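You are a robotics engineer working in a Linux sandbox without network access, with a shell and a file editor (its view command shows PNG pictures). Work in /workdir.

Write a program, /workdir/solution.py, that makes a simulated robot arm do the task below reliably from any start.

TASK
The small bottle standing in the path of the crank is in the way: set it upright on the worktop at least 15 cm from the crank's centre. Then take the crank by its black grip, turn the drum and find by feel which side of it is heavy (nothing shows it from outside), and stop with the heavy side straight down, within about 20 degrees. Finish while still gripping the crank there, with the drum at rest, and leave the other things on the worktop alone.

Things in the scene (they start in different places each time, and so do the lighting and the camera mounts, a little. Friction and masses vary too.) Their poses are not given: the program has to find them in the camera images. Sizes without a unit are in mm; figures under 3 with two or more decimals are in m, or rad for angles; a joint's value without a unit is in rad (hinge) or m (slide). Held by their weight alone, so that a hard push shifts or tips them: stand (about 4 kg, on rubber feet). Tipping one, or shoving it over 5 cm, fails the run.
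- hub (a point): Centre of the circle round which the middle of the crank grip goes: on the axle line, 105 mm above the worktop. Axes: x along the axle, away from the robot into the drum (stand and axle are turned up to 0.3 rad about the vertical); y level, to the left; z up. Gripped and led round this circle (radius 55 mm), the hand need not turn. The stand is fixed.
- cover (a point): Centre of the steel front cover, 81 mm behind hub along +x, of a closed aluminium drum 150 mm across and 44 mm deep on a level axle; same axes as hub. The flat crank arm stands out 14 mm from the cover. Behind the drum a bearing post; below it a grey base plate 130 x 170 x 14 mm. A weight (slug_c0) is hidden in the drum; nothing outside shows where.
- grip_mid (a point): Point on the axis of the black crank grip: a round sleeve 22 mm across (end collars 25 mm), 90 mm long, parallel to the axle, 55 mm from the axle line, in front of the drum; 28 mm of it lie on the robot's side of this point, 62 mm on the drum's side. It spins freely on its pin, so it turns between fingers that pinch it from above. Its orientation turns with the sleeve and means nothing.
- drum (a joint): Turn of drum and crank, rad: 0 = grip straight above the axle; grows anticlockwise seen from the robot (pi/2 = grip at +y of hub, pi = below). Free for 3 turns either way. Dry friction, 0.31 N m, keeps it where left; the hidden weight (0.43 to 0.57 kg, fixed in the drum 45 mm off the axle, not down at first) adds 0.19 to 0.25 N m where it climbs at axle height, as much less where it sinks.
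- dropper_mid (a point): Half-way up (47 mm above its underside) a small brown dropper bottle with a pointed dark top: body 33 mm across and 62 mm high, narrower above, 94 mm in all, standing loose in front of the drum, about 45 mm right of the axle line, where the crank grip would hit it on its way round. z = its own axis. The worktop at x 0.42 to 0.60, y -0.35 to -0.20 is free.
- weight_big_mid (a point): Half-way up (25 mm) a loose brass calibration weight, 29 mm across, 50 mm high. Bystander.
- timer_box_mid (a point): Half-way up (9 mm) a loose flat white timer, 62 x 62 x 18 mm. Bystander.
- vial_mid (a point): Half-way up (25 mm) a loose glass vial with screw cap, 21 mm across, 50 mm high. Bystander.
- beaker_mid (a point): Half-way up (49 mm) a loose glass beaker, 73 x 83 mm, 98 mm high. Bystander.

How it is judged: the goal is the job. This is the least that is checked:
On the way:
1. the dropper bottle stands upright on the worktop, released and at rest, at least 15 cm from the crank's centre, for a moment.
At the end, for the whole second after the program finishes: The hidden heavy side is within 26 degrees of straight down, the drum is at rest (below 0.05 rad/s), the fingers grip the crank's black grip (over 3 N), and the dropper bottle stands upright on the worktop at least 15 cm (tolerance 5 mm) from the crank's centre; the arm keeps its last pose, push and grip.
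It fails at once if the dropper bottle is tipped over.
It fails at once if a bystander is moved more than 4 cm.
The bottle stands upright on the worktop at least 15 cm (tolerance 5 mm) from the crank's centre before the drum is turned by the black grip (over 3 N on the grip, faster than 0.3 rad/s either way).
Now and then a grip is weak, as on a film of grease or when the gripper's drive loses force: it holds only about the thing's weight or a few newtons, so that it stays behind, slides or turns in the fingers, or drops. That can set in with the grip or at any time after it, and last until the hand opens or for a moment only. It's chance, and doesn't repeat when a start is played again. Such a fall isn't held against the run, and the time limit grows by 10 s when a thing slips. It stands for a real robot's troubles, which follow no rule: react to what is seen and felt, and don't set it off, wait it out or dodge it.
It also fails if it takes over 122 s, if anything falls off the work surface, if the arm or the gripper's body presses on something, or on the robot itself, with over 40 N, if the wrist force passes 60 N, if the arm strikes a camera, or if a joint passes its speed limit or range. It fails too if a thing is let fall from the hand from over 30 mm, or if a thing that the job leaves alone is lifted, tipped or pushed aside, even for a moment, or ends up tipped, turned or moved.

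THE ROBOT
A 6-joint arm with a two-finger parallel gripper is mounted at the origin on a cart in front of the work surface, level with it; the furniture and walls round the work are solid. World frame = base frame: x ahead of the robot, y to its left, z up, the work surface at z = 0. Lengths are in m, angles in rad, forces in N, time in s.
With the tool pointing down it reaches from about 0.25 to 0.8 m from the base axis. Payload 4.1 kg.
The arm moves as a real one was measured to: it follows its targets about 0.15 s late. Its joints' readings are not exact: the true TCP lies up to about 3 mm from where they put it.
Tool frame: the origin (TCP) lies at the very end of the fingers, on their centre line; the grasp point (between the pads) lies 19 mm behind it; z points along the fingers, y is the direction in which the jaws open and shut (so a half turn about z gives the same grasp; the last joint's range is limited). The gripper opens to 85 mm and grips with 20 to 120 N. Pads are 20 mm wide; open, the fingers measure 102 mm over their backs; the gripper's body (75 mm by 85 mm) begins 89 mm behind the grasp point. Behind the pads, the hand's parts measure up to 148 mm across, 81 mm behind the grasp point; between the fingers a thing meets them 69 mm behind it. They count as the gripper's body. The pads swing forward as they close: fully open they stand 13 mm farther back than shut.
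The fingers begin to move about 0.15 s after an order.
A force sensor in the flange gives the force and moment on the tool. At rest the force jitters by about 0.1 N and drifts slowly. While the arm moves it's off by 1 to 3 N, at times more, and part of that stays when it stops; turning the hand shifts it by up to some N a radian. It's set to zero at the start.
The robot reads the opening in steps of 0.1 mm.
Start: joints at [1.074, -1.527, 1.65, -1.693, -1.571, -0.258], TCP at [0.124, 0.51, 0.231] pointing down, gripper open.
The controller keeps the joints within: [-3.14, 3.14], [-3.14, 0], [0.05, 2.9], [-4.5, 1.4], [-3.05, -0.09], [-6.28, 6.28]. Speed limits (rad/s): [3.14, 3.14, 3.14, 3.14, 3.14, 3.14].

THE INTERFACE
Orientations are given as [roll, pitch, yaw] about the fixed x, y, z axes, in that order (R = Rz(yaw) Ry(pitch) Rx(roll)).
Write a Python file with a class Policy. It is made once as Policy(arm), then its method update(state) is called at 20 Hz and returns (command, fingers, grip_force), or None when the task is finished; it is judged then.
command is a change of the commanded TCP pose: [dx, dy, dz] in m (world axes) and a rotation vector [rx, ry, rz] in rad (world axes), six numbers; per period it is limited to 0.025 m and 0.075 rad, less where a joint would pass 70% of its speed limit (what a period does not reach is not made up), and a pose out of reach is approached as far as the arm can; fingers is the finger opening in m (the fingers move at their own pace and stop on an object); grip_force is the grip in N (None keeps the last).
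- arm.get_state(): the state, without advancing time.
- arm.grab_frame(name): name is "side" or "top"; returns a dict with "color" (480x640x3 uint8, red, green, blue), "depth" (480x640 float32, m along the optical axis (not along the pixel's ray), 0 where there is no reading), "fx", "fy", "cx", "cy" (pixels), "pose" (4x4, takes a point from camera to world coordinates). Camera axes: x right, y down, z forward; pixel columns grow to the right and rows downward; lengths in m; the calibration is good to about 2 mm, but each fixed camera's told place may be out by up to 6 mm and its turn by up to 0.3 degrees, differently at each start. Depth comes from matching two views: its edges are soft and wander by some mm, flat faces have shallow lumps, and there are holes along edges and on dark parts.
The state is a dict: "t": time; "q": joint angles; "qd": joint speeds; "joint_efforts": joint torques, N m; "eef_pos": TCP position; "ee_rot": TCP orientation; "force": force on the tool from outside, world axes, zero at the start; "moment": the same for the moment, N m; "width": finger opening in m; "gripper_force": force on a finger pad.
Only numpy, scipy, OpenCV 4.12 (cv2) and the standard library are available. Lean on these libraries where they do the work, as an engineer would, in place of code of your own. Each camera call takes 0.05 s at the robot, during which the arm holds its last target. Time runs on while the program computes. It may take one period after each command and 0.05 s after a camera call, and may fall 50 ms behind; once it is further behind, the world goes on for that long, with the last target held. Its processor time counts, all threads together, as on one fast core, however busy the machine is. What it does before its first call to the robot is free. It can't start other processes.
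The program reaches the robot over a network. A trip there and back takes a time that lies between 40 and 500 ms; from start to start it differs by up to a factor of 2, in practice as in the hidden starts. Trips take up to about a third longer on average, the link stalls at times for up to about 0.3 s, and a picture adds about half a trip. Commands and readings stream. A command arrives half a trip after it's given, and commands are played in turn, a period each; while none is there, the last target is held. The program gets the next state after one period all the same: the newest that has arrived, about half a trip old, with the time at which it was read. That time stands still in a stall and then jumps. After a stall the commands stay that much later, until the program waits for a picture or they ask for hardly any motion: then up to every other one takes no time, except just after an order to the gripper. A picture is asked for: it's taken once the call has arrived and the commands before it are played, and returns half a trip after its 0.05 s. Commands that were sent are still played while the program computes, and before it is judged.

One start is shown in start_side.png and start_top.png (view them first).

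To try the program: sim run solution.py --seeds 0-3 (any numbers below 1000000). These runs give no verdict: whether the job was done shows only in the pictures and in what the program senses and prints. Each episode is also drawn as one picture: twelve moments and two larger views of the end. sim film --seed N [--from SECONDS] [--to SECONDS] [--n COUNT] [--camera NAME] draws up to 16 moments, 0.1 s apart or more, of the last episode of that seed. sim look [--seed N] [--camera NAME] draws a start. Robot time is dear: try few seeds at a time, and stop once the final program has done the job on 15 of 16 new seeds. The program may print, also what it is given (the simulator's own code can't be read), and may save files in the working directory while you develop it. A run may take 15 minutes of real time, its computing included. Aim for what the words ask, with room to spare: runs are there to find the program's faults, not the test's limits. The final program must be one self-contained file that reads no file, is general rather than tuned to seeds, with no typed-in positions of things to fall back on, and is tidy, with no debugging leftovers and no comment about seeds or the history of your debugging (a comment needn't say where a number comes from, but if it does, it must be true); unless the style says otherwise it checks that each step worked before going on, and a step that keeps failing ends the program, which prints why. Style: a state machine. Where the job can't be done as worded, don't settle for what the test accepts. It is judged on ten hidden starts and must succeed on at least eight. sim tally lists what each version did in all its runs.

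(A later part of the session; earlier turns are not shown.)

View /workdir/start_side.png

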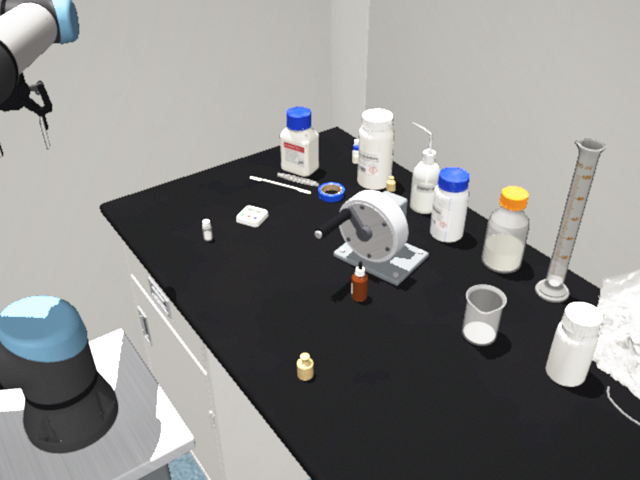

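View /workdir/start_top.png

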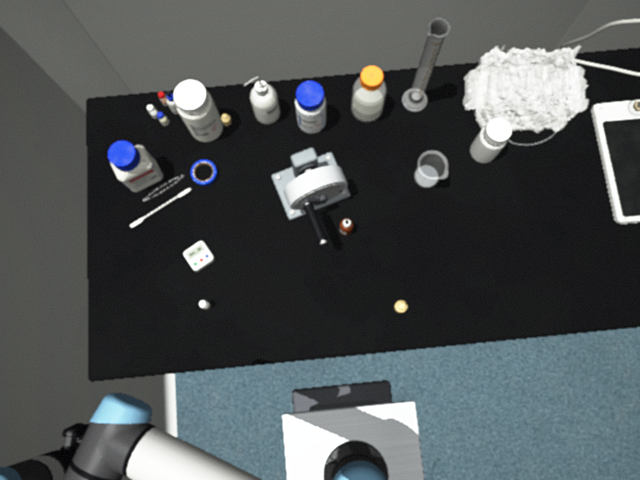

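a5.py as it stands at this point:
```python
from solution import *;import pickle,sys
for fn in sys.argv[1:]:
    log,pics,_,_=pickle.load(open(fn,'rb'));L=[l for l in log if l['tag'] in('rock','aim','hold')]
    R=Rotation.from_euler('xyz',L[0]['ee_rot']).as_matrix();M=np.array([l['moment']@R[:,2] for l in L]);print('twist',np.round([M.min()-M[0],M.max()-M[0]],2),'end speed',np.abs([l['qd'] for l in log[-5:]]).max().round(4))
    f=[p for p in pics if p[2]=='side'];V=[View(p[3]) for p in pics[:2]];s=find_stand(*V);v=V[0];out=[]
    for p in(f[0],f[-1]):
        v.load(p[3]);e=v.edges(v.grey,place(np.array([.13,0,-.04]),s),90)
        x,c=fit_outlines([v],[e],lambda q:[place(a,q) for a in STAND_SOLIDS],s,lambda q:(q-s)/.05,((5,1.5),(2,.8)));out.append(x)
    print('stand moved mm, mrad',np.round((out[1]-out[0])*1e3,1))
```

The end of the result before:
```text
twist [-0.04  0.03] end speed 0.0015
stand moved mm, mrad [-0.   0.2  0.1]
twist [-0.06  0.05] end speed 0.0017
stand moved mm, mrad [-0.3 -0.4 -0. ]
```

```bash
cd /workdir; (cat solution.py wrap.py inject.py; echo "PLAN=[(1,'rock',5,.0222),(2,'aim',2,.0222)]") > dev2.py;  sim run dev2.py --seeds 103; python3 ev.py $(ls -t data/run* | head -1); python3 a5.py $(ls -t data/run* | head -1)
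```

View /workdir/v0.png

```bash
cd /workdir; sed -n '1,75p;345,800p' solution.py; awk 'length>115' solution.py
```

```text
seed 103: ran (102.95 s, 1.01 s of it while the program computed)
  peaks (forces smoothed over 0.04 s; joint_speed as a share of its limit): {'wrist_N': 10.67, 'joint_speed': 0.46}
  printed:
    11.2 s, carry_bottle: the hold on the bottle has gone weak; trying again
    The bottle stands upright 22 cm from the crank's centre
    loosen 49.825 1.1354073464101164
    50.7 s, rock: the crank binds or slips in the fingers; trying again
    The bottle stands upright 22 cm from the crank's centre
    The heavy side is down at crank angle -111 deg (weight 4.1 N, friction 6.1 N, scatter 0.2 N)
    loosen 82.1917 3.9611224951017427
    83.7 s, aim: the crank binds or slips in the fingers; trying again
    The bottle stands upright 22 cm from the crank's centre
    Done: holding the crank at -112 deg, heavy side down
    log 51245 [0.0, 9.5, 0.0, 9.5, 11.0, 10.5, 11.0]
seed 103 drawn, picture: /workdir/pics/film_21_103.png
1 run
51245 done T 101 start 1.09 est [-110.93] torque-down -110.2 err -2.1 fric 5.7 amp 4.0 max Fx Fr Ft [4.97 8.96 7.69] centre [31.93 -3.69  0.56] gf 60 [0.0, 9.5, 0.0, 9.5, 11.0, 10.5, 11.0]
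twist [-0.06  0.13] end speed 0.0011
stand moved mm, mrad [-0.3 -0.  -1.8]
```

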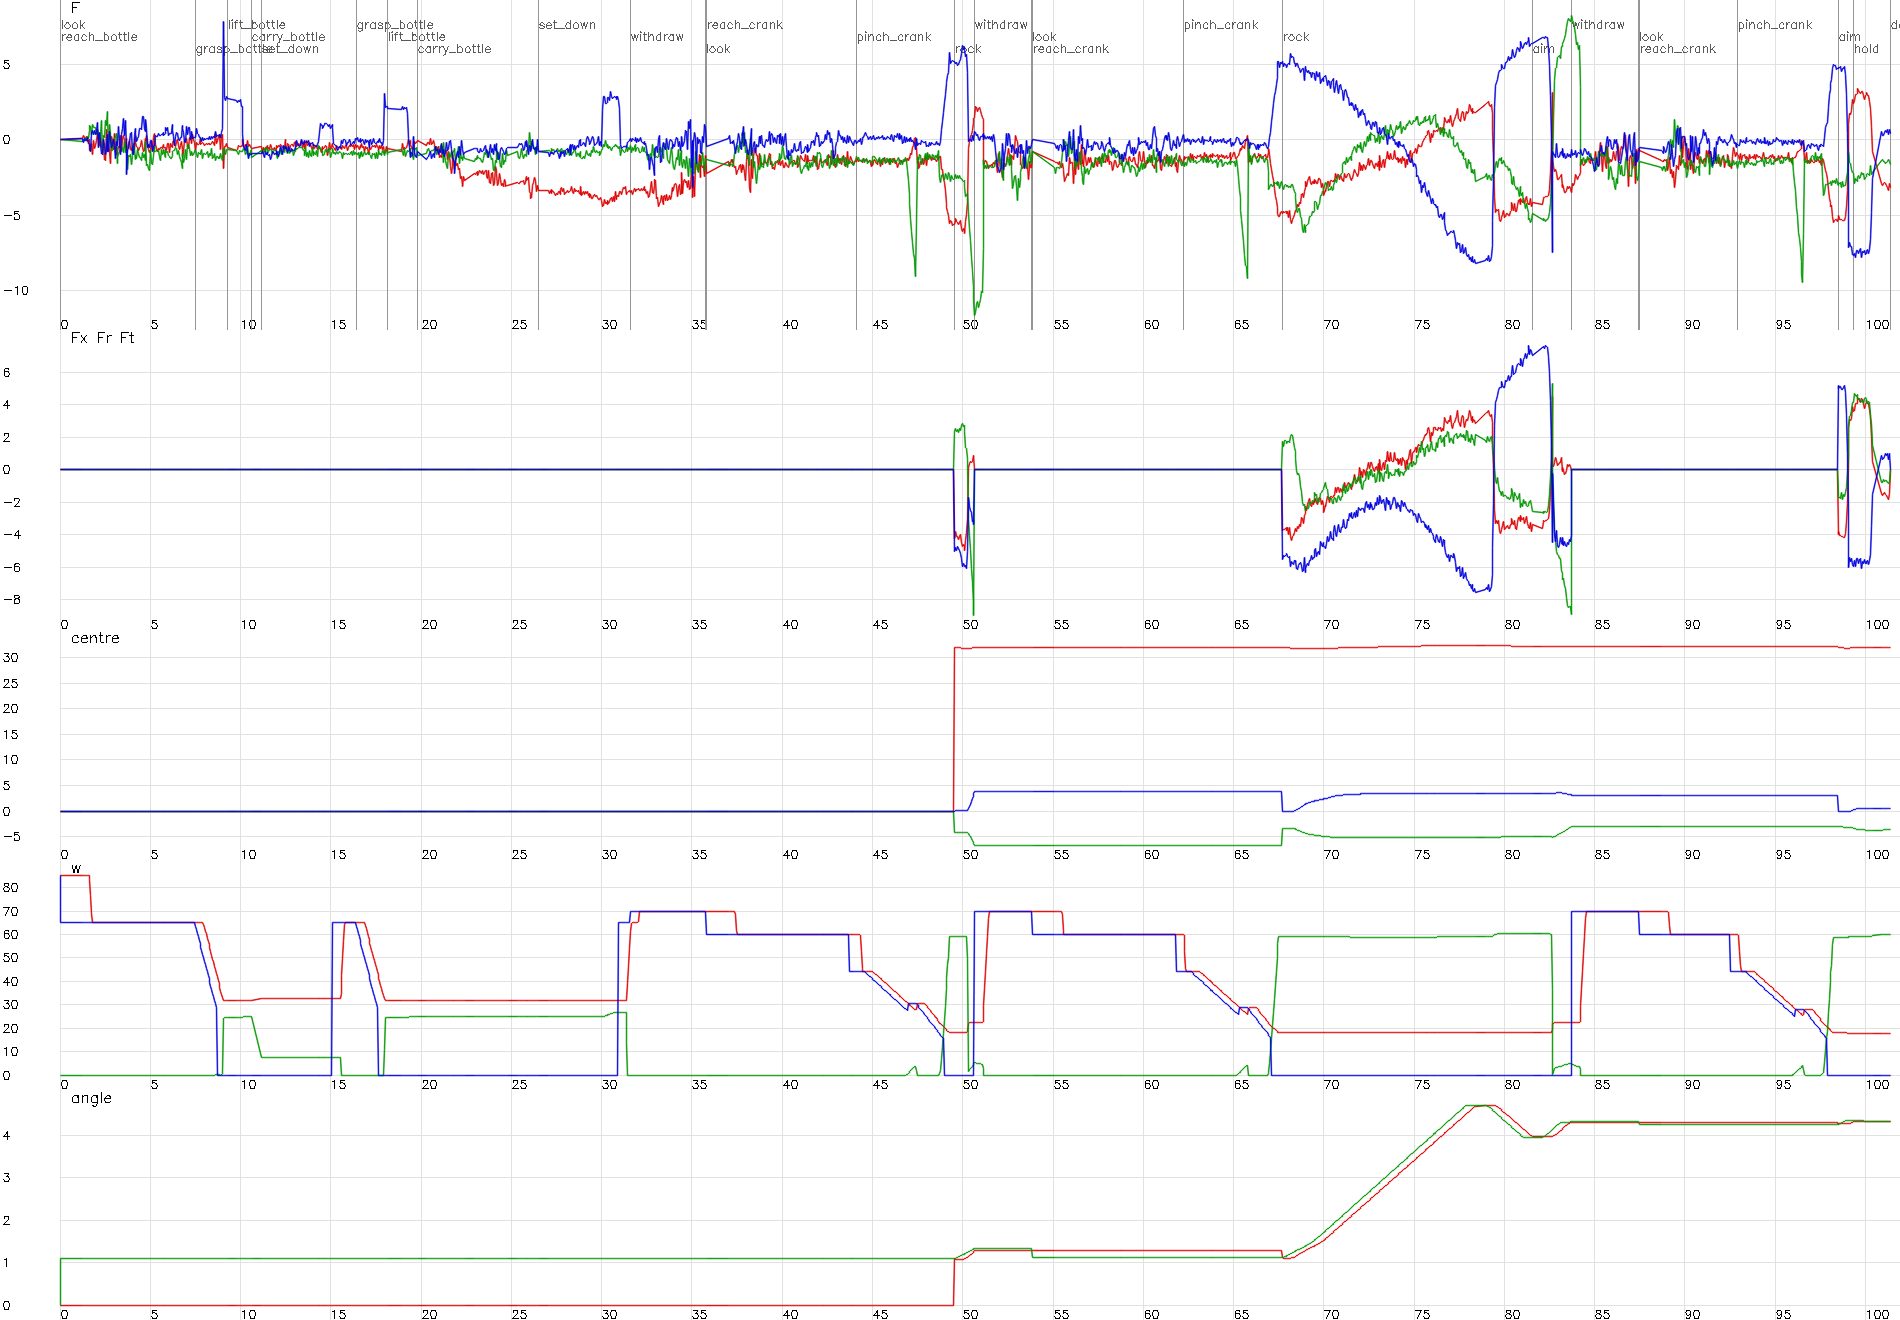

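```text
"""Clear the dropper bottle out of the crank's path, then turn the drum heavy side down.

The program is a state machine. A state is a generator method of Policy: it yields once per
control period and returns the name of the next state, or raises Trouble, which leads to the
state's entry in Policy.RECOVERY.

    look -> reach_bottle -> grasp_bottle -> lift_bottle -> carry_bottle -> set_down -> withdraw -> look
    look -> reach_crank -> pinch_crank -> rock (each way) -> aim -> hold -> done

The heavy side shows in the force along the crank's circle: dry friction is a constant in it,
the hidden weight a sine of the crank's angle. Lifting the weight to axle height takes enough
force to make the stand skid, so the crank follows it downhill and rocks it across its low point.
"""
from collections import Counter

import cv2
import numpy as np
from scipy import ndimage
from scipy.optimize import least_squares
from scipy.spatial.transform import Rotation

PERIOD = 0.05
UP = np.array([0.0, 0.0, 1.0])

# Shapes: the stand in the hub's axes, the bottle as (radius, height) outlines.
HUB_Z = 0.105
CRANK_R = 0.055
GRIP_WIDTH = 0.022
CAP_X = -0.0326                 # bright cap on the free end of the crank grip
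DRUM_R = 0.075
DRUM_X = (0.081, 0.125)
PLATE = ((0.079, 0.209), (-0.085, 0.085), (-0.104, -0.092))
POST = ((0.161, 0.191), (-0.029, 0.029), (-0.091, 0.035))
BOTTLE_R = 0.0165
BOTTLE_BODY = ((0.015, 0.0), (BOTTLE_R, 0.003), (BOTTLE_R, 0.048), (0.011, 0.056))
BOTTLE_COLLAR = ((0.0095, 0.056), (0.0095, 0.071))
FREE_AREA = ((0.42, 0.60), (-0.35, -0.20))

# The hand and its travel.
PAD_DEPTH = 0.019               # grasp point behind the TCP
TRAVEL_Z = 0.25                 # grasp point height that clears the drum
LOOKOUT = np.array([0.35, 0.40, TRAVEL_Z])      # the arm hides nothing from here
BUMP_FORCE = 8.0

# Moving the bottle.
BOTTLE_CLEAR = 0.17             # least distance from the hub
BOTTLE_GRASP_Z = 0.038
BOTTLE_JAW = -0.8               # jaw direction from the axle: between drum and crank grip
BOTTLE_LEAN = 0.35              # the hand leans away from both
BOTTLE_OPENING = 0.065
BOTTLE_FORCE = 25.0
CARRY_GAP = 0.010               # low enough for a slipping bottle to land upright
CARRY_LEG = 0.085

# Turning the crank.
CRANK_GRASP_X = 0.032           # near the drum, where the hand has less leverage on the stand
CRANK_LEAN = 0.15               # the hand leans away from the drum
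CRANK_OPENING = 0.060
CRANK_FORCE = 60.0
GRIP_GIVE = 5e-5                # m/N, of fingers and stand together
TURN_SPEED = 0.38
FIRST_SPEED = 0.22              # while the circle's centre is still being felt out
TURN_ACCELERATION = 1.0
FORCE_LIMITS = (12.0, 9.0, 14.0)        # along the axle, across the circle, along the circle
USUAL_FRICTION = 6.0            # N at the grip, as the moving sensor reads it
CLIMB_FORCE = 0.35              # this much over the friction means the weight is climbing
RUN_UP = 0.08                   # angle after a start in which the force builds up
MAX_PASSES = 6
AIM_TOLERANCE = np.radians(3)

MAX_FAILURES = 4


class Trouble(Exception):
    """A step did not work."""
def choose_spot(top, stand, bottle):
    """The place in the free area to which the way is clearest of other things."""
    v, u = np.nonzero(top.grey > top.dark + 35)
    things = top.at_height(np.c_[u, v], 0.02)[:, :2]
    things = things[(np.linalg.norm(things - bottle[:2], axis=1) > 0.04)
                    & (np.linalg.norm(things - place(np.array([0.1, 0, 0]), stand)[:2], axis=1) > 0.15)]

    def merit(spot):
        way = spot - bottle[:2]
        along = np.clip((things - bottle[:2]) @ way / (way @ way), 0, 1)
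        room = np.linalg.norm(things - bottle[:2] - along[:, None] * way, axis=1).min()
        return min(room, 0.08) + min(np.linalg.norm(spot - stand[:2]), 0.22) - 0.1 * np.linalg.norm(way)

    xs, ys = (np.linspace(low + 0.04, high - 0.04, 4) for low, high in FREE_AREA)
    return np.r_[max((np.array([x, y]) for x in xs for y in ys), key=merit), 0.0]


# ---------------------------------------------------------------- feeling

class Circle:
    """Kalman filter for the centre of the gripped crank's circle, in the hub's axes.

    It works on measured positions, so the link's delay is not inside a force loop.
    """

    def __init__(self, centre, angle):
        self.centre = centre.copy()
        self.angle = angle
        self.covariance = np.diag([0.0, 1.0, 1.0]) * 0.002 ** 2

    def update(self, position, force):
        arm = position + GRIP_GIVE * force - self.centre
        self.angle += wrap(np.arctan2(arm[1], arm[2]) - self.angle)
        outward = radial(self.angle)
        miss = arm @ outward - CRANK_R
        self.covariance += np.diag([0.0, 1.0, 1.0]) * 0.00007 ** 2
        gain = self.covariance @ outward / (outward @ self.covariance @ outward + 0.0004 ** 2)
        self.centre += gain * miss + [0.1 * arm[0], 0, 0]
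        self.covariance -= np.outer(gain, outward @ self.covariance)


class Drum:
    """Least-squares model of the force along the circle: -direction * friction + a sin + b cos."""

    def __init__(self):
        self.readings = np.zeros((0, 3))        # angle, force, direction
        self.passes = 0
        self.friction, self.weight, self.down, self.scatter = USUAL_FRICTION, 0.0, 0.0, 0.0

    def add_pass(self, readings, direction):
        self.passes += 1
        self.readings = np.vstack([self.readings, np.c_[readings, np.full(len(readings), direction)]])
        angles, forces, directions = self.readings.T
        design = np.c_[-directions, np.sin(angles), np.cos(angles)]
        prior = np.diag([1.0, 0.05, 0.05])      # decides only while the readings are few
        fit = np.linalg.lstsq(np.vstack([design, prior]), np.r_[forces, USUAL_FRICTION, 0, 0], rcond=None)[0]
        self.friction, self.weight, self.down = fit[0], np.hypot(fit[1], fit[2]), np.arctan2(fit[2], -fit[1])
        self.scatter = np.std(forces - design @ fit)

    def downhill(self, angle):
        """The way in which the weight sinks; at first, the way that presses the stand onto its feet."""
        return np.copysign(1.0, wrap(self.down - angle) if self.passes else np.sin(angle))

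    def is_known(self):
        """The weight was felt crossing its low point in both directions, and feels as it should."""
        offsets, directions = wrap(self.readings[:, 0] - self.down), self.readings[:, 2]
        crossed = all(np.any((directions == direction) & (abs(offsets - side) < 0.05))
                      for direction in (-1, 1) for side in (-0.15, 0.15))
        return crossed and 2.0 < self.weight < 7.0 and self.scatter < 0.7


# ---------------------------------------------------------------- acting

class Policy:
    RECOVERY = {
        "look": "look",
        "reach_bottle": "withdraw",
        "grasp_bottle": "set_down",
        "lift_bottle": "set_down",
        "carry_bottle": "set_down",
        "set_down": "withdraw",
        "withdraw": "withdraw",
        "reach_crank": "withdraw",
        "pinch_crank": "withdraw",
        "rock": "withdraw",
        "aim": "withdraw",
        "hold": "withdraw",
    }

    def __init__(self, arm):
        self.arm = arm
        self.failures = Counter()
        self.now = None             # newest readings
        self.fresh = True           # they are newer than those of the period before
        self.tcp = None             # commanded pose and grip
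        self.rotation = None
        self.fingers = 0.085
        self.grip_force = BOTTLE_FORCE

        self.side = None            # side camera, corrected
        self.stand = None           # x and y of the hub, yaw of the axle
        self.bottle = None
        self.spot = None            # where the bottle is to go
        self.jaw = 0.0              # heading of the jaws that hold it
        self.standing_height = 0.0  # what bottle_height reads while it stands

        self.force_zero = None
        self.held_width = None
        self.circle = None
        self.centre = None          # commanded centre of the crank's circle, in the hub's axes
        self.angle = 0.0            # commanded crank angle, whole turns included
        self.travelled = 0.0        # angle covered since the pinch
        self.drum = Drum()
        self.enter("look")

    def enter(self, state):
        self.state = state
        self.steps = None if state in ("done", "failed") else getattr(self, state)()

    def update(self, state):
        self.fresh = self.now is None or state["t"] > self.now["t"]
        self.now = state
        if self.tcp is None:
            self.tcp = np.array(state["eef_pos"])
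            self.rotation = Rotation.from_euler("xyz", state["ee_rot"])
        tcp, rotation = self.tcp, self.rotation
        while self.steps is not None:
            try:
                next(self.steps)
                command = np.r_[self.tcp - tcp, (self.rotation * rotation.inv()).as_rotvec()]
                return command, self.fingers, self.grip_force
            except StopIteration as finished:
                self.enter(finished.value)
            except Trouble as trouble:
                self.recover(trouble)
        return None

    def recover(self, trouble):
        self.failures[self.state] += 1
        if self.failures[self.state] < MAX_FAILURES:
            print(f"{self.now['t']:.1f} s, {self.state}: {trouble}; trying again")
            self.enter(self.RECOVERY[self.state])
        else:
            print(f"Giving up: {self.state} failed {MAX_FAILURES} times, last because {trouble}")
            self.enter("failed")

    # States: the scene

    def look(self):
        """Find everything, and choose between the bottle and the crank."""
        yield
        self.side, top = (View(self.arm.grab_frame(name)) for name in ("side", "top"))
        self.stand = find_stand(self.side, top)
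        self.angle += wrap(find_crank((self.side, top), self.stand) - self.angle)
        self.bottle = find_bottle(self.side, top)
        distance = np.linalg.norm(self.bottle[:2] - self.stand[:2])
        if distance > BOTTLE_CLEAR:
            print(f"The bottle stands upright {100 * distance:.0f} cm from the crank's centre")
            return "reach_crank"
        self.spot = choose_spot(top, self.stand, self.bottle)
        return "reach_bottle"

    def withdraw(self):
        """Let go, back out along the fingers and leave the cameras a free view."""
        yield from self.open_fingers(0.070)
        back = -self.rotation.apply(UP)
        rise = max(TRAVEL_Z - self.grasp_point()[2], 0.0)
        yield from self.move(self.grasp_point() + back * rise / back[2], speed=0.25)
        yield from self.move(LOOKOUT, self.crank_hand(), speed=0.42)
        return "look"

    # States: the bottle

    def reach_bottle(self):
        self.jaw = self.stand[2] + BOTTLE_JAW
        self.fingers, self.grip_force = BOTTLE_OPENING, BOTTLE_FORCE
        rotation = hand(self.jaw, BOTTLE_LEAN)
        back = -rotation.apply(UP)
        grasp = self.bottle + BOTTLE_GRASP_Z * UP
        yield from self.move(grasp + back * (TRAVEL_Z - BOTTLE_GRASP_Z) / back[2], rotation, speed=0.42)
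        yield from self.move(grasp + 0.09 * back, speed=0.25)
        yield from self.arrive()
        yield from self.move(grasp, speed=0.08, check=self.bump_check())
        yield from self.arrive()
        return "grasp_bottle"

    def grasp_bottle(self):
        """Close gently, so that a pad that touches first does not knock the bottle."""
        while self.fingers > 2 * BOTTLE_R - 0.004:
            self.fingers -= 0.03 * PERIOD
            yield
        self.fingers = 0.0
        yield from self.wait_for(lambda: self.now["gripper_force"] > 0.7 * BOTTLE_FORCE, 1.5,
                                 "the fingers get no firm hold of the bottle")
        yield from self.pause(0.2)
        self.check_bottle_held()
        self.standing_height = np.clip(self.see_bottle_height() or 0.0, -0.003, 0.003)
        return "lift_bottle"

    def lift_bottle(self):
        yield from self.move(self.grasp_point() + CARRY_GAP * UP, check=self.check_bottle_held)
        yield from self.arrive()
        self.check_bottle_aloft()
        return "carry_bottle"

    def carry_bottle(self):
        """One leg, on an arc along the jaws' line: there the pads keep even a slipping bottle upright."""
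        start, jaw = self.grasp_point(), self.jaw
        way = (self.spot - start)[:2]
        length = min(np.linalg.norm(way), CARRY_LEG)
        bend = np.clip(1.2 * wrap(np.arctan2(way[1], way[0]) - jaw), -1.0, 1.0)
        for share in self.ramp(max(length / 0.09, abs(bend) / 0.9)):
            self.jaw = jaw + bend * share
            chord = length * share * np.sinc(bend * share / (2 * np.pi))
            self.command(start + chord * heading((jaw + self.jaw) / 2), hand(self.jaw, BOTTLE_LEAN))
            yield
            self.check_bottle_held()
        yield from self.arrive()
        self.check_bottle_aloft()
        return "set_down" if self.at_spot() else "carry_bottle"

    def set_down(self):
        """Lower until the worktop is felt, and let go. Short of the spot, take a new hold."""
        yield from self.arrive()
        unloaded = yield from self.mean_force()
        while self.now["force"][2] - unloaded[2] < 4.0:
            if self.grasp_point()[2] > BOTTLE_GRASP_Z - 0.002:
                self.tcp = self.tcp - 0.004 * PERIOD * UP
            else:
                yield from self.arrive()
                break
            yield
        self.tcp = np.r_[self.tcp[:2], self.now["eef_pos"][2]]
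        yield from self.pause(0.3)
        between_pads = abs(self.now["width"] - 2 * BOTTLE_R) < 0.004
        yield from self.open_fingers(BOTTLE_OPENING)
        if self.at_spot() or not between_pads:
            return "withdraw"
        yield from self.move(np.r_[self.grasp_point()[:2], BOTTLE_GRASP_Z])
        yield from self.arrive()
        return "grasp_bottle"

    def at_spot(self):
        return np.linalg.norm((self.spot - self.grasp_point())[:2]) < 0.025

    def see_bottle_height(self):
        self.side.load(self.arm.grab_frame("side"))
        return bottle_height(self.side, self.grasp_point())

    def check_bottle_held(self):
        if abs(self.now["width"] - 2 * BOTTLE_R) > 0.004:
            raise Trouble("the bottle is not between the pads")
        if self.now["gripper_force"] < 0.4 * BOTTLE_FORCE:
            raise Trouble("the hold on the bottle has gone weak")

    def check_bottle_aloft(self):
        """Where the wrist hides the bottle, the pads' reading has to do until the next leg."""
        height = self.see_bottle_height()
        if height is not None and height - self.standing_height < 0.35 * CARRY_GAP:
            raise Trouble("the bottle has slid down in the fingers")

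    # States: the crank

    def reach_crank(self):
        """Zero the force sensor above the crank grip, then put the open fingers round the grip."""
        self.fingers, self.grip_force = CRANK_OPENING, CRANK_FORCE
        grasp = place(CRANK_R * radial(self.angle) + [CRANK_GRASP_X, 0, 0], self.stand)
        yield from self.move(np.r_[grasp[:2], TRAVEL_Z], self.crank_hand(), speed=0.42)
        if not self.drum.is_known():
            yield from self.zero_force()
        yield from self.move(grasp + 0.045 * UP, speed=0.25)
        yield from self.move(grasp, speed=0.06, check=self.bump_check())
        self.fingers = GRIP_WIDTH + 0.022
        yield from self.arrive()
        return "pinch_crank"

    def crank_hand(self):
        return hand(self.stand[2] - np.pi / 2, CRANK_LEAN)

    def zero_force(self):
        """The sensor's error trails the arm's motion: its mean over a small loop in the air is the zero."""
        axes, radius, turns = rot_z(self.stand[2]), 0.012, 1.5
        centre = self.grasp_point() - radius * UP
        angles, forces = [], []
        for share in np.linspace(0, 1, 70):
            self.command(centre + radius * axes @ radial(2 * np.pi * turns * share))
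            yield
            if share > 1 - 1 / turns:
                arm = self.measured_point() - in_hub_axes(centre, self.stand)
                angles.append(np.arctan2(arm[1], arm[2]))
                forces.append(self.now["force"])
        design = np.c_[np.ones(len(angles)), np.sin(angles), np.cos(angles)]
        self.force_zero = np.linalg.lstsq(design, np.array(forces), rcond=None)[0][0]

    def pinch_crank(self):
        """Close slowly until a pad touches, centre the hand on the grip, and close fully."""
        across = heading(self.stand[2] + np.pi / 2)
        yield from self.pause(0.2)
        unloaded = yield from self.mean_force()
        push = 0.0
        while abs(push) < 0.8 and self.now["gripper_force"] < 3.0:
            if self.fingers < GRIP_WIDTH / 2:
                raise Trouble("the pads do not feel the crank grip")
            self.fingers -= 0.007 * PERIOD
            yield
            push = (push + (self.now["force"] - unloaded) @ across) / 2
        shift = np.sign(push) * max(self.now["width"] - GRIP_WIDTH, 0.0) / 2
        self.fingers = self.now["width"]
        yield from self.move(self.grasp_point() + shift * across)
        while self.fingers > GRIP_WIDTH - 0.006:
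            self.fingers -= 0.01 * PERIOD
            yield
        self.fingers = 0.0
        yield from self.wait_for(lambda: self.now["gripper_force"] > 0.8 * CRANK_FORCE, 1.5,
                                 "the fingers get no firm hold of the crank grip")
        yield from self.pause(0.3)
        self.held_width = self.now["width"]
        if not GRIP_WIDTH - 0.007 < self.held_width < GRIP_WIDTH + 0.002:
            raise Trouble("the crank grip is not between the pads")
        self.centre = in_hub_axes(self.grasp_point(), self.stand) - CRANK_R * radial(self.angle)
        self.circle = Circle(self.centre, self.angle)
        self.travelled = 0.0
        return "aim" if self.drum.is_known() else "rock"

    def rock(self):
        """One pass: turn downhill until the weight has gone through its low point and climbs again."""
        start = self.circle.angle
        direction = self.drum.downhill(start)

        def under_way(readings):
            return [(angle, force) for angle, force in readings if direction * (angle - start) > RUN_UP]

        def climbing(readings):
            pushes = [-direction * force for _, force in under_way(readings[-6:])]
            return len(pushes) == 6 and np.mean(pushes) > self.drum.friction + CLIMB_FORCE

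        reach = 1.4 * np.pi
        readings = under_way((yield from self.turn_to(self.angle + direction * reach, climbing)))
        if not readings or abs(self.circle.angle - start) > reach - 0.1:
            raise Trouble("the weight is not felt climbing")
        self.check_crank_seen()
        self.drum.add_pass(readings, direction)
        felt = (f"weight {self.drum.weight:.1f} N, friction {self.drum.friction:.1f} N, "
                f"scatter {self.drum.scatter:.1f} N")
        if self.drum.is_known():
            print(f"The heavy side is down at crank angle {np.degrees(self.drum.down):.0f} deg ({felt})")
            return "aim"
        if self.drum.passes >= MAX_PASSES or self.drum.scatter > 1.0:
            self.drum = Drum()
            raise Trouble(f"the forces do not show the heavy side ({felt})")
        return "rock"

    def aim(self):
        for _ in range(3):
            error = wrap(self.drum.down - self.circle.angle)
            if abs(error) < AIM_TOLERANCE:
                return "hold"
            yield from self.turn_to(self.angle + error)
        raise Trouble("the crank does not reach its angle")

    def hold(self):
        """Take the push off the crank; make sure that it is in place, at rest and firmly held."""
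        yield from self.come_to_rest()
        yield from self.turn_to(self.circle.angle)
        self.check_crank_seen()
        yield from self.come_to_rest()
        if abs(wrap(self.circle.angle - self.drum.down)) > 2 * AIM_TOLERANCE:
            raise Trouble("the drum does not rest at its angle")
        print(f"Done: holding the crank at {np.degrees(wrap(self.circle.angle)):.0f} deg, heavy side down")
        return "done"

    def come_to_rest(self):
        angles = []
        for _ in range(round(3.0 / PERIOD)):
            yield
            if self.fresh:
                angles.append(self.feel_crank()[0])
                if len(angles) >= 10 and np.ptp(angles[-10:]) < 0.004:
                    return
        raise Trouble("the drum does not come to rest")

    def turn_to(self, goal, enough=None):
        """Lead the crank to an angle, or until enough(readings); return the (angle, force) readings."""
        readings, speed, waited = [], 0.0, 0.0
        while waited < 0.3 or (abs(self.circle.angle - goal) > 0.04 and waited < 2.0):
            left = abs(goal - self.angle)
            limit = np.interp(self.travelled, (0.25, 0.5), (FIRST_SPEED, TURN_SPEED))
            speed = min(speed + TURN_ACCELERATION * PERIOD, limit, np.sqrt(2 * TURN_ACCELERATION * left))
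            step = min(speed * PERIOD, left)
            self.angle += np.copysign(step, goal - self.angle)
            self.travelled += step
            waited += PERIOD * (left < 1e-6)
            self.centre += 0.3 * (self.circle.centre - self.centre)
            self.command(place(self.centre + CRANK_R * radial(self.angle), self.stand))
            yield
            if self.fresh:
                readings.append(self.feel_crank())
            if enough and enough(readings):
                goal = self.angle + np.copysign(speed ** 2 / (2 * TURN_ACCELERATION), goal - self.angle)
                enough = None
        return readings

    def feel_crank(self):
        """Track the circle, and watch for a grip that weakens, slips or binds."""
        force = (self.now["force"] - self.force_zero) @ rot_z(self.stand[2])
        self.circle.update(self.measured_point(), force)
        angle = self.circle.angle
        if self.now["gripper_force"] < 0.5 * CRANK_FORCE or abs(self.now["width"] - self.held_width) > 0.0015:
            raise Trouble("the hold on the crank grip has gone weak")
        if (np.abs([force[0], force @ radial(angle), force @ tangent(angle)]) > FORCE_LIMITS).any():
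            raise Trouble("the crank binds or slips in the fingers")
        return angle, force @ tangent(angle)

    def check_crank_seen(self):
        """The grip's cap must be where the hand believes the crank to be."""
        self.side.load(self.arm.grab_frame("side"))
        uv = self.side.project(cap_point(self.stand, self.circle.angle))
        if sample(self.side.grey, uv + ring(1.2, 6)).mean() < self.side.dark + 25:
            raise Trouble("the crank has slipped in the fingers")

    # Motions

    def grasp_point(self):
        return self.tcp - PAD_DEPTH * self.rotation.apply(UP)

    def measured_point(self):
        """Where the joints put the grasp point, in the hub's axes."""
        return in_hub_axes(self.now["eef_pos"] - PAD_DEPTH * self.rotation.apply(UP), self.stand)

    def tcp_error(self):
        return np.linalg.norm(self.now["eef_pos"] - self.tcp)

    def command(self, point, rotation=None):
        """Set the target of the grasp point."""
        if rotation is not None:
            self.rotation = rotation
        self.tcp = point + PAD_DEPTH * self.rotation.apply(UP)

    @staticmethod
    def ramp(duration):
        """Shares 0..1, one per period, of a smooth move that takes `duration` at its top speed."""
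        count = int(np.ceil(max(duration * np.pi / 2, 0.5) / PERIOD))
        return 0.5 - 0.5 * np.cos(np.pi * np.arange(1, count + 1) / count)

    def move(self, point, rotation=None, speed=0.05, check=None):
        start, start_rotation = self.grasp_point(), self.rotation
        turn = np.zeros(3) if rotation is None else (rotation * start_rotation.inv()).as_rotvec()
        for share in self.ramp(max(np.linalg.norm(point - start) / speed, np.linalg.norm(turn) / 1.0)):
            self.command(start + share * (point - start), Rotation.from_rotvec(share * turn) * start_rotation)
            yield
            if check:
                check()

    def bump_check(self):
        before = np.array(self.now["force"])
```

```bash
cd /workdir; sed -i 's/Lifting the weight to axle height takes enough/Lifting the weight to axle height can take enough/' solution.py; sim run solution.py --seeds 200-203
```

```text
seed 200: ran (61.34 s, 0.6 s of it while the program computed)
  peaks (forces smoothed over 0.04 s; joint_speed as a share of its limit): {'wrist_N': 15.37, 'joint_speed': 0.41}
  printed:
    The bottle stands upright 35 cm from the crank's centre
    The heavy side is down at crank angle -95 deg (weight 4.0 N, friction 6.1 N, scatter 0.2 N)
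    Done: holding the crank at -96 deg, heavy side down
seed 201: ran (51.33 s, 0.73 s of it while the program computed)
  peaks (forces smoothed over 0.04 s; joint_speed as a share of its limit): {'wrist_N': 11.28, 'joint_speed': 0.4}
  printed:
    The bottle stands upright 29 cm from the crank's centre
    The heavy side is down at crank angle 121 deg (weight 4.3 N, friction 6.1 N, scatter 0.2 N)
    Done: holding the crank at 119 deg, heavy side down
seed 202: ran (51.56 s, 0.62 s of it while the program computed)
  peaks (forces smoothed over 0.04 s; joint_speed as a share of its limit): {'wrist_N': 12.42, 'joint_speed': 0.46}
  printed:
    The bottle stands upright 27 cm from the crank's centre
    The heavy side is down at crank angle 138 deg (weight 3.7 N, friction 6.0 N, scatter 0.3 N)
    Done: holding the crank at 136 deg, heavy side down
seed 203: ran (56.26 s, 0.6 s of it while the program computed)
  peaks (forces smoothed over 0.04 s; joint_speed as a share of its limit): {'wrist_N': 14.64, 'joint_speed': 0.43}
  printed:
    The bottle stands upright 29 cm from the crank's centre
    The heavy side is down at crank angle 144 deg (weight 3.6 N, friction 6.1 N, scatter 0.2 N)
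    Done: holding the crank at 145 deg, heavy side down
seed 200 drawn, picture: /workdir/pics/film_25_200.png
seed 201 drawn, picture: /workdir/pics/film_25_201.png
seed 202 drawn, picture: /workdir/pics/film_25_202.png
seed 203 drawn, picture: /workdir/pics/film_25_203.png
4 run
```

```bash
cd /workdir; sim run solution.py --seeds 204-209
```

```text
seed 204: ran (57.42 s, 0.62 s of it while the program computed)
  peaks (forces smoothed over 0.04 s; joint_speed as a share of its limit): {'wrist_N': 15.73, 'joint_speed': 0.42}
  printed:
    The bottle stands upright 37 cm from the crank's centre
    The heavy side is down at crank angle 171 deg (weight 3.8 N, friction 6.0 N, scatter 0.3 N)
    Done: holding the crank at 172 deg, heavy side down
seed 205: ran (55.32 s, 0.58 s of it while the program computed)
  peaks (forces smoothed over 0.04 s; joint_speed as a share of its limit): {'wrist_N': 14.86, 'joint_speed': 0.43}
  printed:
    The bottle stands upright 27 cm from the crank's centre
    The heavy side is down at crank angle 122 deg (weight 4.4 N, friction 6.0 N, scatter 0.2 N)
    Done: holding the crank at 123 deg, heavy side down
seed 206: ran (54.07 s, 0.65 s of it while the program computed)
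  peaks (forces smoothed over 0.04 s; joint_speed as a share of its limit): {'wrist_N': 11.0, 'joint_speed': 0.42}
  printed:
    The bottle stands upright 29 cm from the crank's centre
    The heavy side is down at crank angle 146 deg (weight 4.4 N, friction 6.0 N, scatter 0.2 N)
    Done: holding the crank at 147 deg, heavy side down
seed 207: ran (54.45 s, 0.67 s of it while the program computed)
  peaks (forces smoothed over 0.04 s; joint_speed as a share of its limit): {'wrist_N': 14.15, 'joint_speed': 0.45}
  printed:
    The bottle stands upright 29 cm from the crank's centre
    The heavy side is down at crank angle 115 deg (weight 3.9 N, friction 6.0 N, scatter 0.2 N)
    Done: holding the crank at 116 deg, heavy side down
seed 208: ran (55.34 s, 0.61 s of it while the program computed)
  peaks (forces smoothed over 0.04 s; joint_speed as a share of its limit): {'wrist_N': 12.07, 'joint_speed': 0.39}
  printed:
    The bottle stands upright 33 cm from the crank's centre
    The heavy side is down at crank angle -44 deg (weight 4.3 N, friction 6.1 N, scatter 0.3 N)
    Done: holding the crank at -41 deg, heavy side down
seed 209: ran (56.65 s, 0.59 s of it while the program computed)
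  peaks (forces smoothed over 0.04 s; joint_speed as a share of its limit): {'wrist_N': 12.06, 'joint_speed': 0.46}
  printed:
    The bottle stands upright 34 cm from the crank's centre
    The heavy side is down at crank angle -89 deg (weight 4.4 N, friction 6.1 N, scatter 0.3 N)
    Done: holding the crank at -87 deg, heavy side down
seed 204 drawn, picture: /workdir/pics/film_31_204.png
seed 205 drawn, picture: /workdir/pics/film_31_205.png
seed 206 drawn, picture: /workdir/pics/film_31_206.png
seed 207 drawn, picture: /workdir/pics/film_31_207.png
seed 208 drawn, picture: /workdir/pics/film_31_208.png
seed 209 drawn, picture: /workdir/pics/film_31_209.png
6 run
```

```bash
cd /workdir; sim run solution.py --seeds 210-215; sim tally; python3 - <<'E'
import cv2,glob,numpy as np
ims=[]
for s in range(200,216):
    im=cv2.imread(glob.glob('pics/film_*_%d.png'%s)[0]);c=im[675+60:675+390,600+150:600+520]
    c=cv2.resize((255*(c/255)**.7).astype(np.uint8),None,fx=1.25,fy=1.25);cv2.putText(c,str(s),(4,20),0,.7,(0,255,0),2);ims.append(c)
cv2.imwrite('p.png',np.vstack([np.hstack(ims[i:i+4]) for i in range(0,16,4)]))
E
```

View /workdir/p.png

```text
seed 210: ran (55.74 s, 0.61 s of it while the program computed)
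  peaks (forces smoothed over 0.04 s; joint_speed as a share of its limit): {'wrist_N': 11.32, 'joint_speed': 0.42}
  printed:
    The bottle stands upright 32 cm from the crank's centre
    The heavy side is down at crank angle -153 deg (weight 3.9 N, friction 6.1 N, scatter 0.3 N)
    Done: holding the crank at -153 deg, heavy side down
seed 211: ran (57.68 s, 0.57 s of it while the program computed)
  peaks (forces smoothed over 0.04 s; joint_speed as a share of its limit): {'wrist_N': 11.94, 'joint_speed': 0.45}
  printed:
    The bottle stands upright 26 cm from the crank's centre
    The heavy side is down at crank angle -157 deg (weight 4.2 N, friction 6.1 N, scatter 0.3 N)
    Done: holding the crank at -157 deg, heavy side down
seed 212: ran (54.36 s, 0.61 s of it while the program computed)
  peaks (forces smoothed over 0.04 s; joint_speed as a share of its limit): {'wrist_N': 11.46, 'joint_speed': 0.45}
  printed:
    The bottle stands upright 24 cm from the crank's centre
    The heavy side is down at crank angle 177 deg (weight 4.3 N, friction 6.0 N, scatter 0.2 N)
    Done: holding the crank at 174 deg, heavy side down
seed 213: ran (57.28 s, 0.67 s of it while the program computed)
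  peaks (forces smoothed over 0.04 s; joint_speed as a share of its limit): {'wrist_N': 14.63, 'joint_speed': 0.42}
  printed:
    The bottle stands upright 34 cm from the crank's centre
    The heavy side is down at crank angle -18 deg (weight 4.5 N, friction 6.1 N, scatter 0.3 N)
    Done: holding the crank at -18 deg, heavy side down
seed 214: ran (56.44 s, 0.77 s of it while the program computed)
  peaks (forces smoothed over 0.04 s; joint_speed as a share of its limit): {'wrist_N': 12.25, 'joint_speed': 0.47}
  printed:
    The bottle stands upright 26 cm from the crank's centre
    The heavy side is down at crank angle -175 deg (weight 4.5 N, friction 6.1 N, scatter 0.2 N)
    Done: holding the crank at -175 deg, heavy side down
seed 215: ran (60.33 s, 0.61 s of it while the program computed)
  peaks (forces smoothed over 0.04 s; joint_speed as a share of its limit): {'wrist_N': 12.91, 'joint_speed': 0.43}
  printed:
    The bottle stands upright 23 cm from the crank's centre
    The heavy side is down at crank angle -84 deg (weight 3.8 N, friction 6.0 N, scatter 0.3 N)
    Done: holding the crank at -82 deg, heavy side down
seed 210 drawn, picture: /workdir/pics/film_37_210.png
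seed 211 drawn, picture: /workdir/pics/film_37_211.png
seed 212 drawn, picture: /workdir/pics/film_37_212.png
seed 213 drawn, picture: /workdir/pics/film_37_213.png
seed 214 drawn, picture: /workdir/pics/film_37_214.png
seed 215 drawn, picture: /workdir/pics/film_37_215.png
6 run
version 1, grab.py: 6 runs, on seeds 0-5; peak wrist force 0 N, highest fall 0 mm, largest shift of a thing to be left alone 0 mm
version 2, exp.py: 1 runs, on seeds 0; peak wrist force 24 N, highest fall 0 mm, largest shift of a thing to be left alone 0 mm
version 3, dev.py: 3 runs, on seeds 1-3; peak wrist force 18 N, highest fall 0 mm, largest shift of a thing to be left alone 0 mm
version 4, dev.py: 1 runs, on seeds 4; peak wrist force 14 N, highest fall 2 mm, largest shift of a thing to be left alone 0 mm
version 5, dev2.py: 1 runs, on seeds 5; peak wrist force 13 N, highest fall 5 mm, largest shift of a thing to be left alone 0 mm
version 6, solution.py: 4 runs, on seeds 100-103; peak wrist force 27 N, highest fall 0 mm, largest shift of a thing to be left alone 0 mm
version 7, dev.py: 2 runs, on seeds 102-103; peak wrist force 18 N, highest fall 0 mm, largest shift of a thing to be left alone 0 mm
version 8, dev.py: 2 runs, on seeds 102-103; peak wrist force 18 N, highest fall 0 mm, largest shift of a thing to be left alone 0 mm
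version 9, dev2.py: 1 runs, on seeds 103; peak wrist force 11 N, highest fall 0 mm, largest shift of a thing to be left alone 0 mm
version 10, solution.py as it stands: 16 runs, on seeds 200-215; peak wrist force 16 N, highest fall 0 mm, largest shift of a thing to be left alone 0 mm
```

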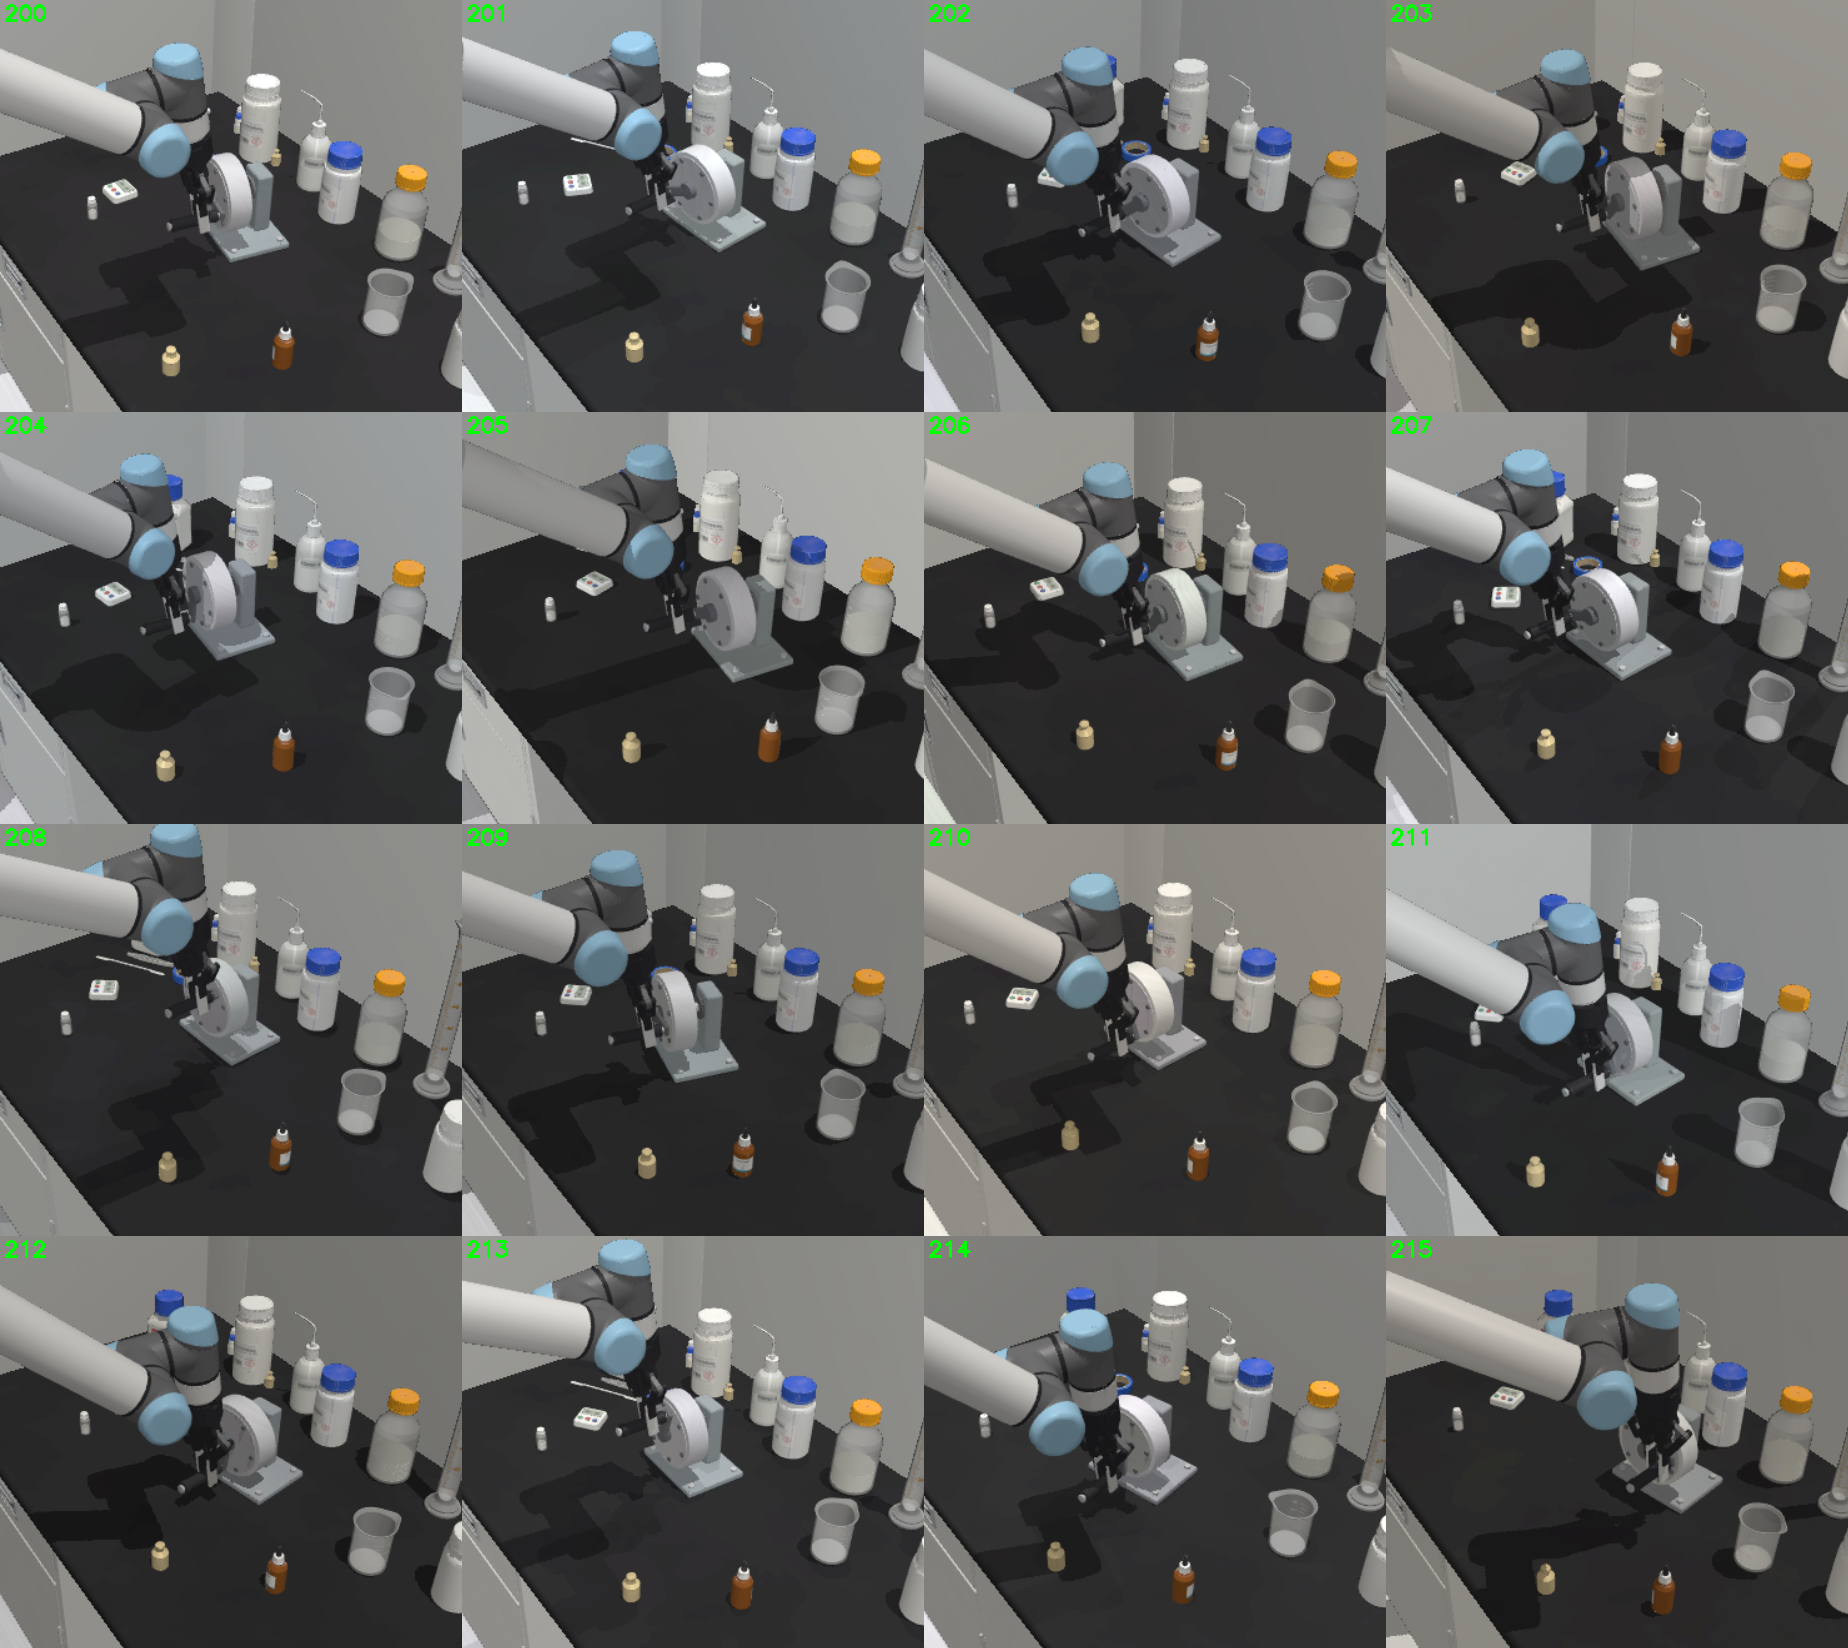

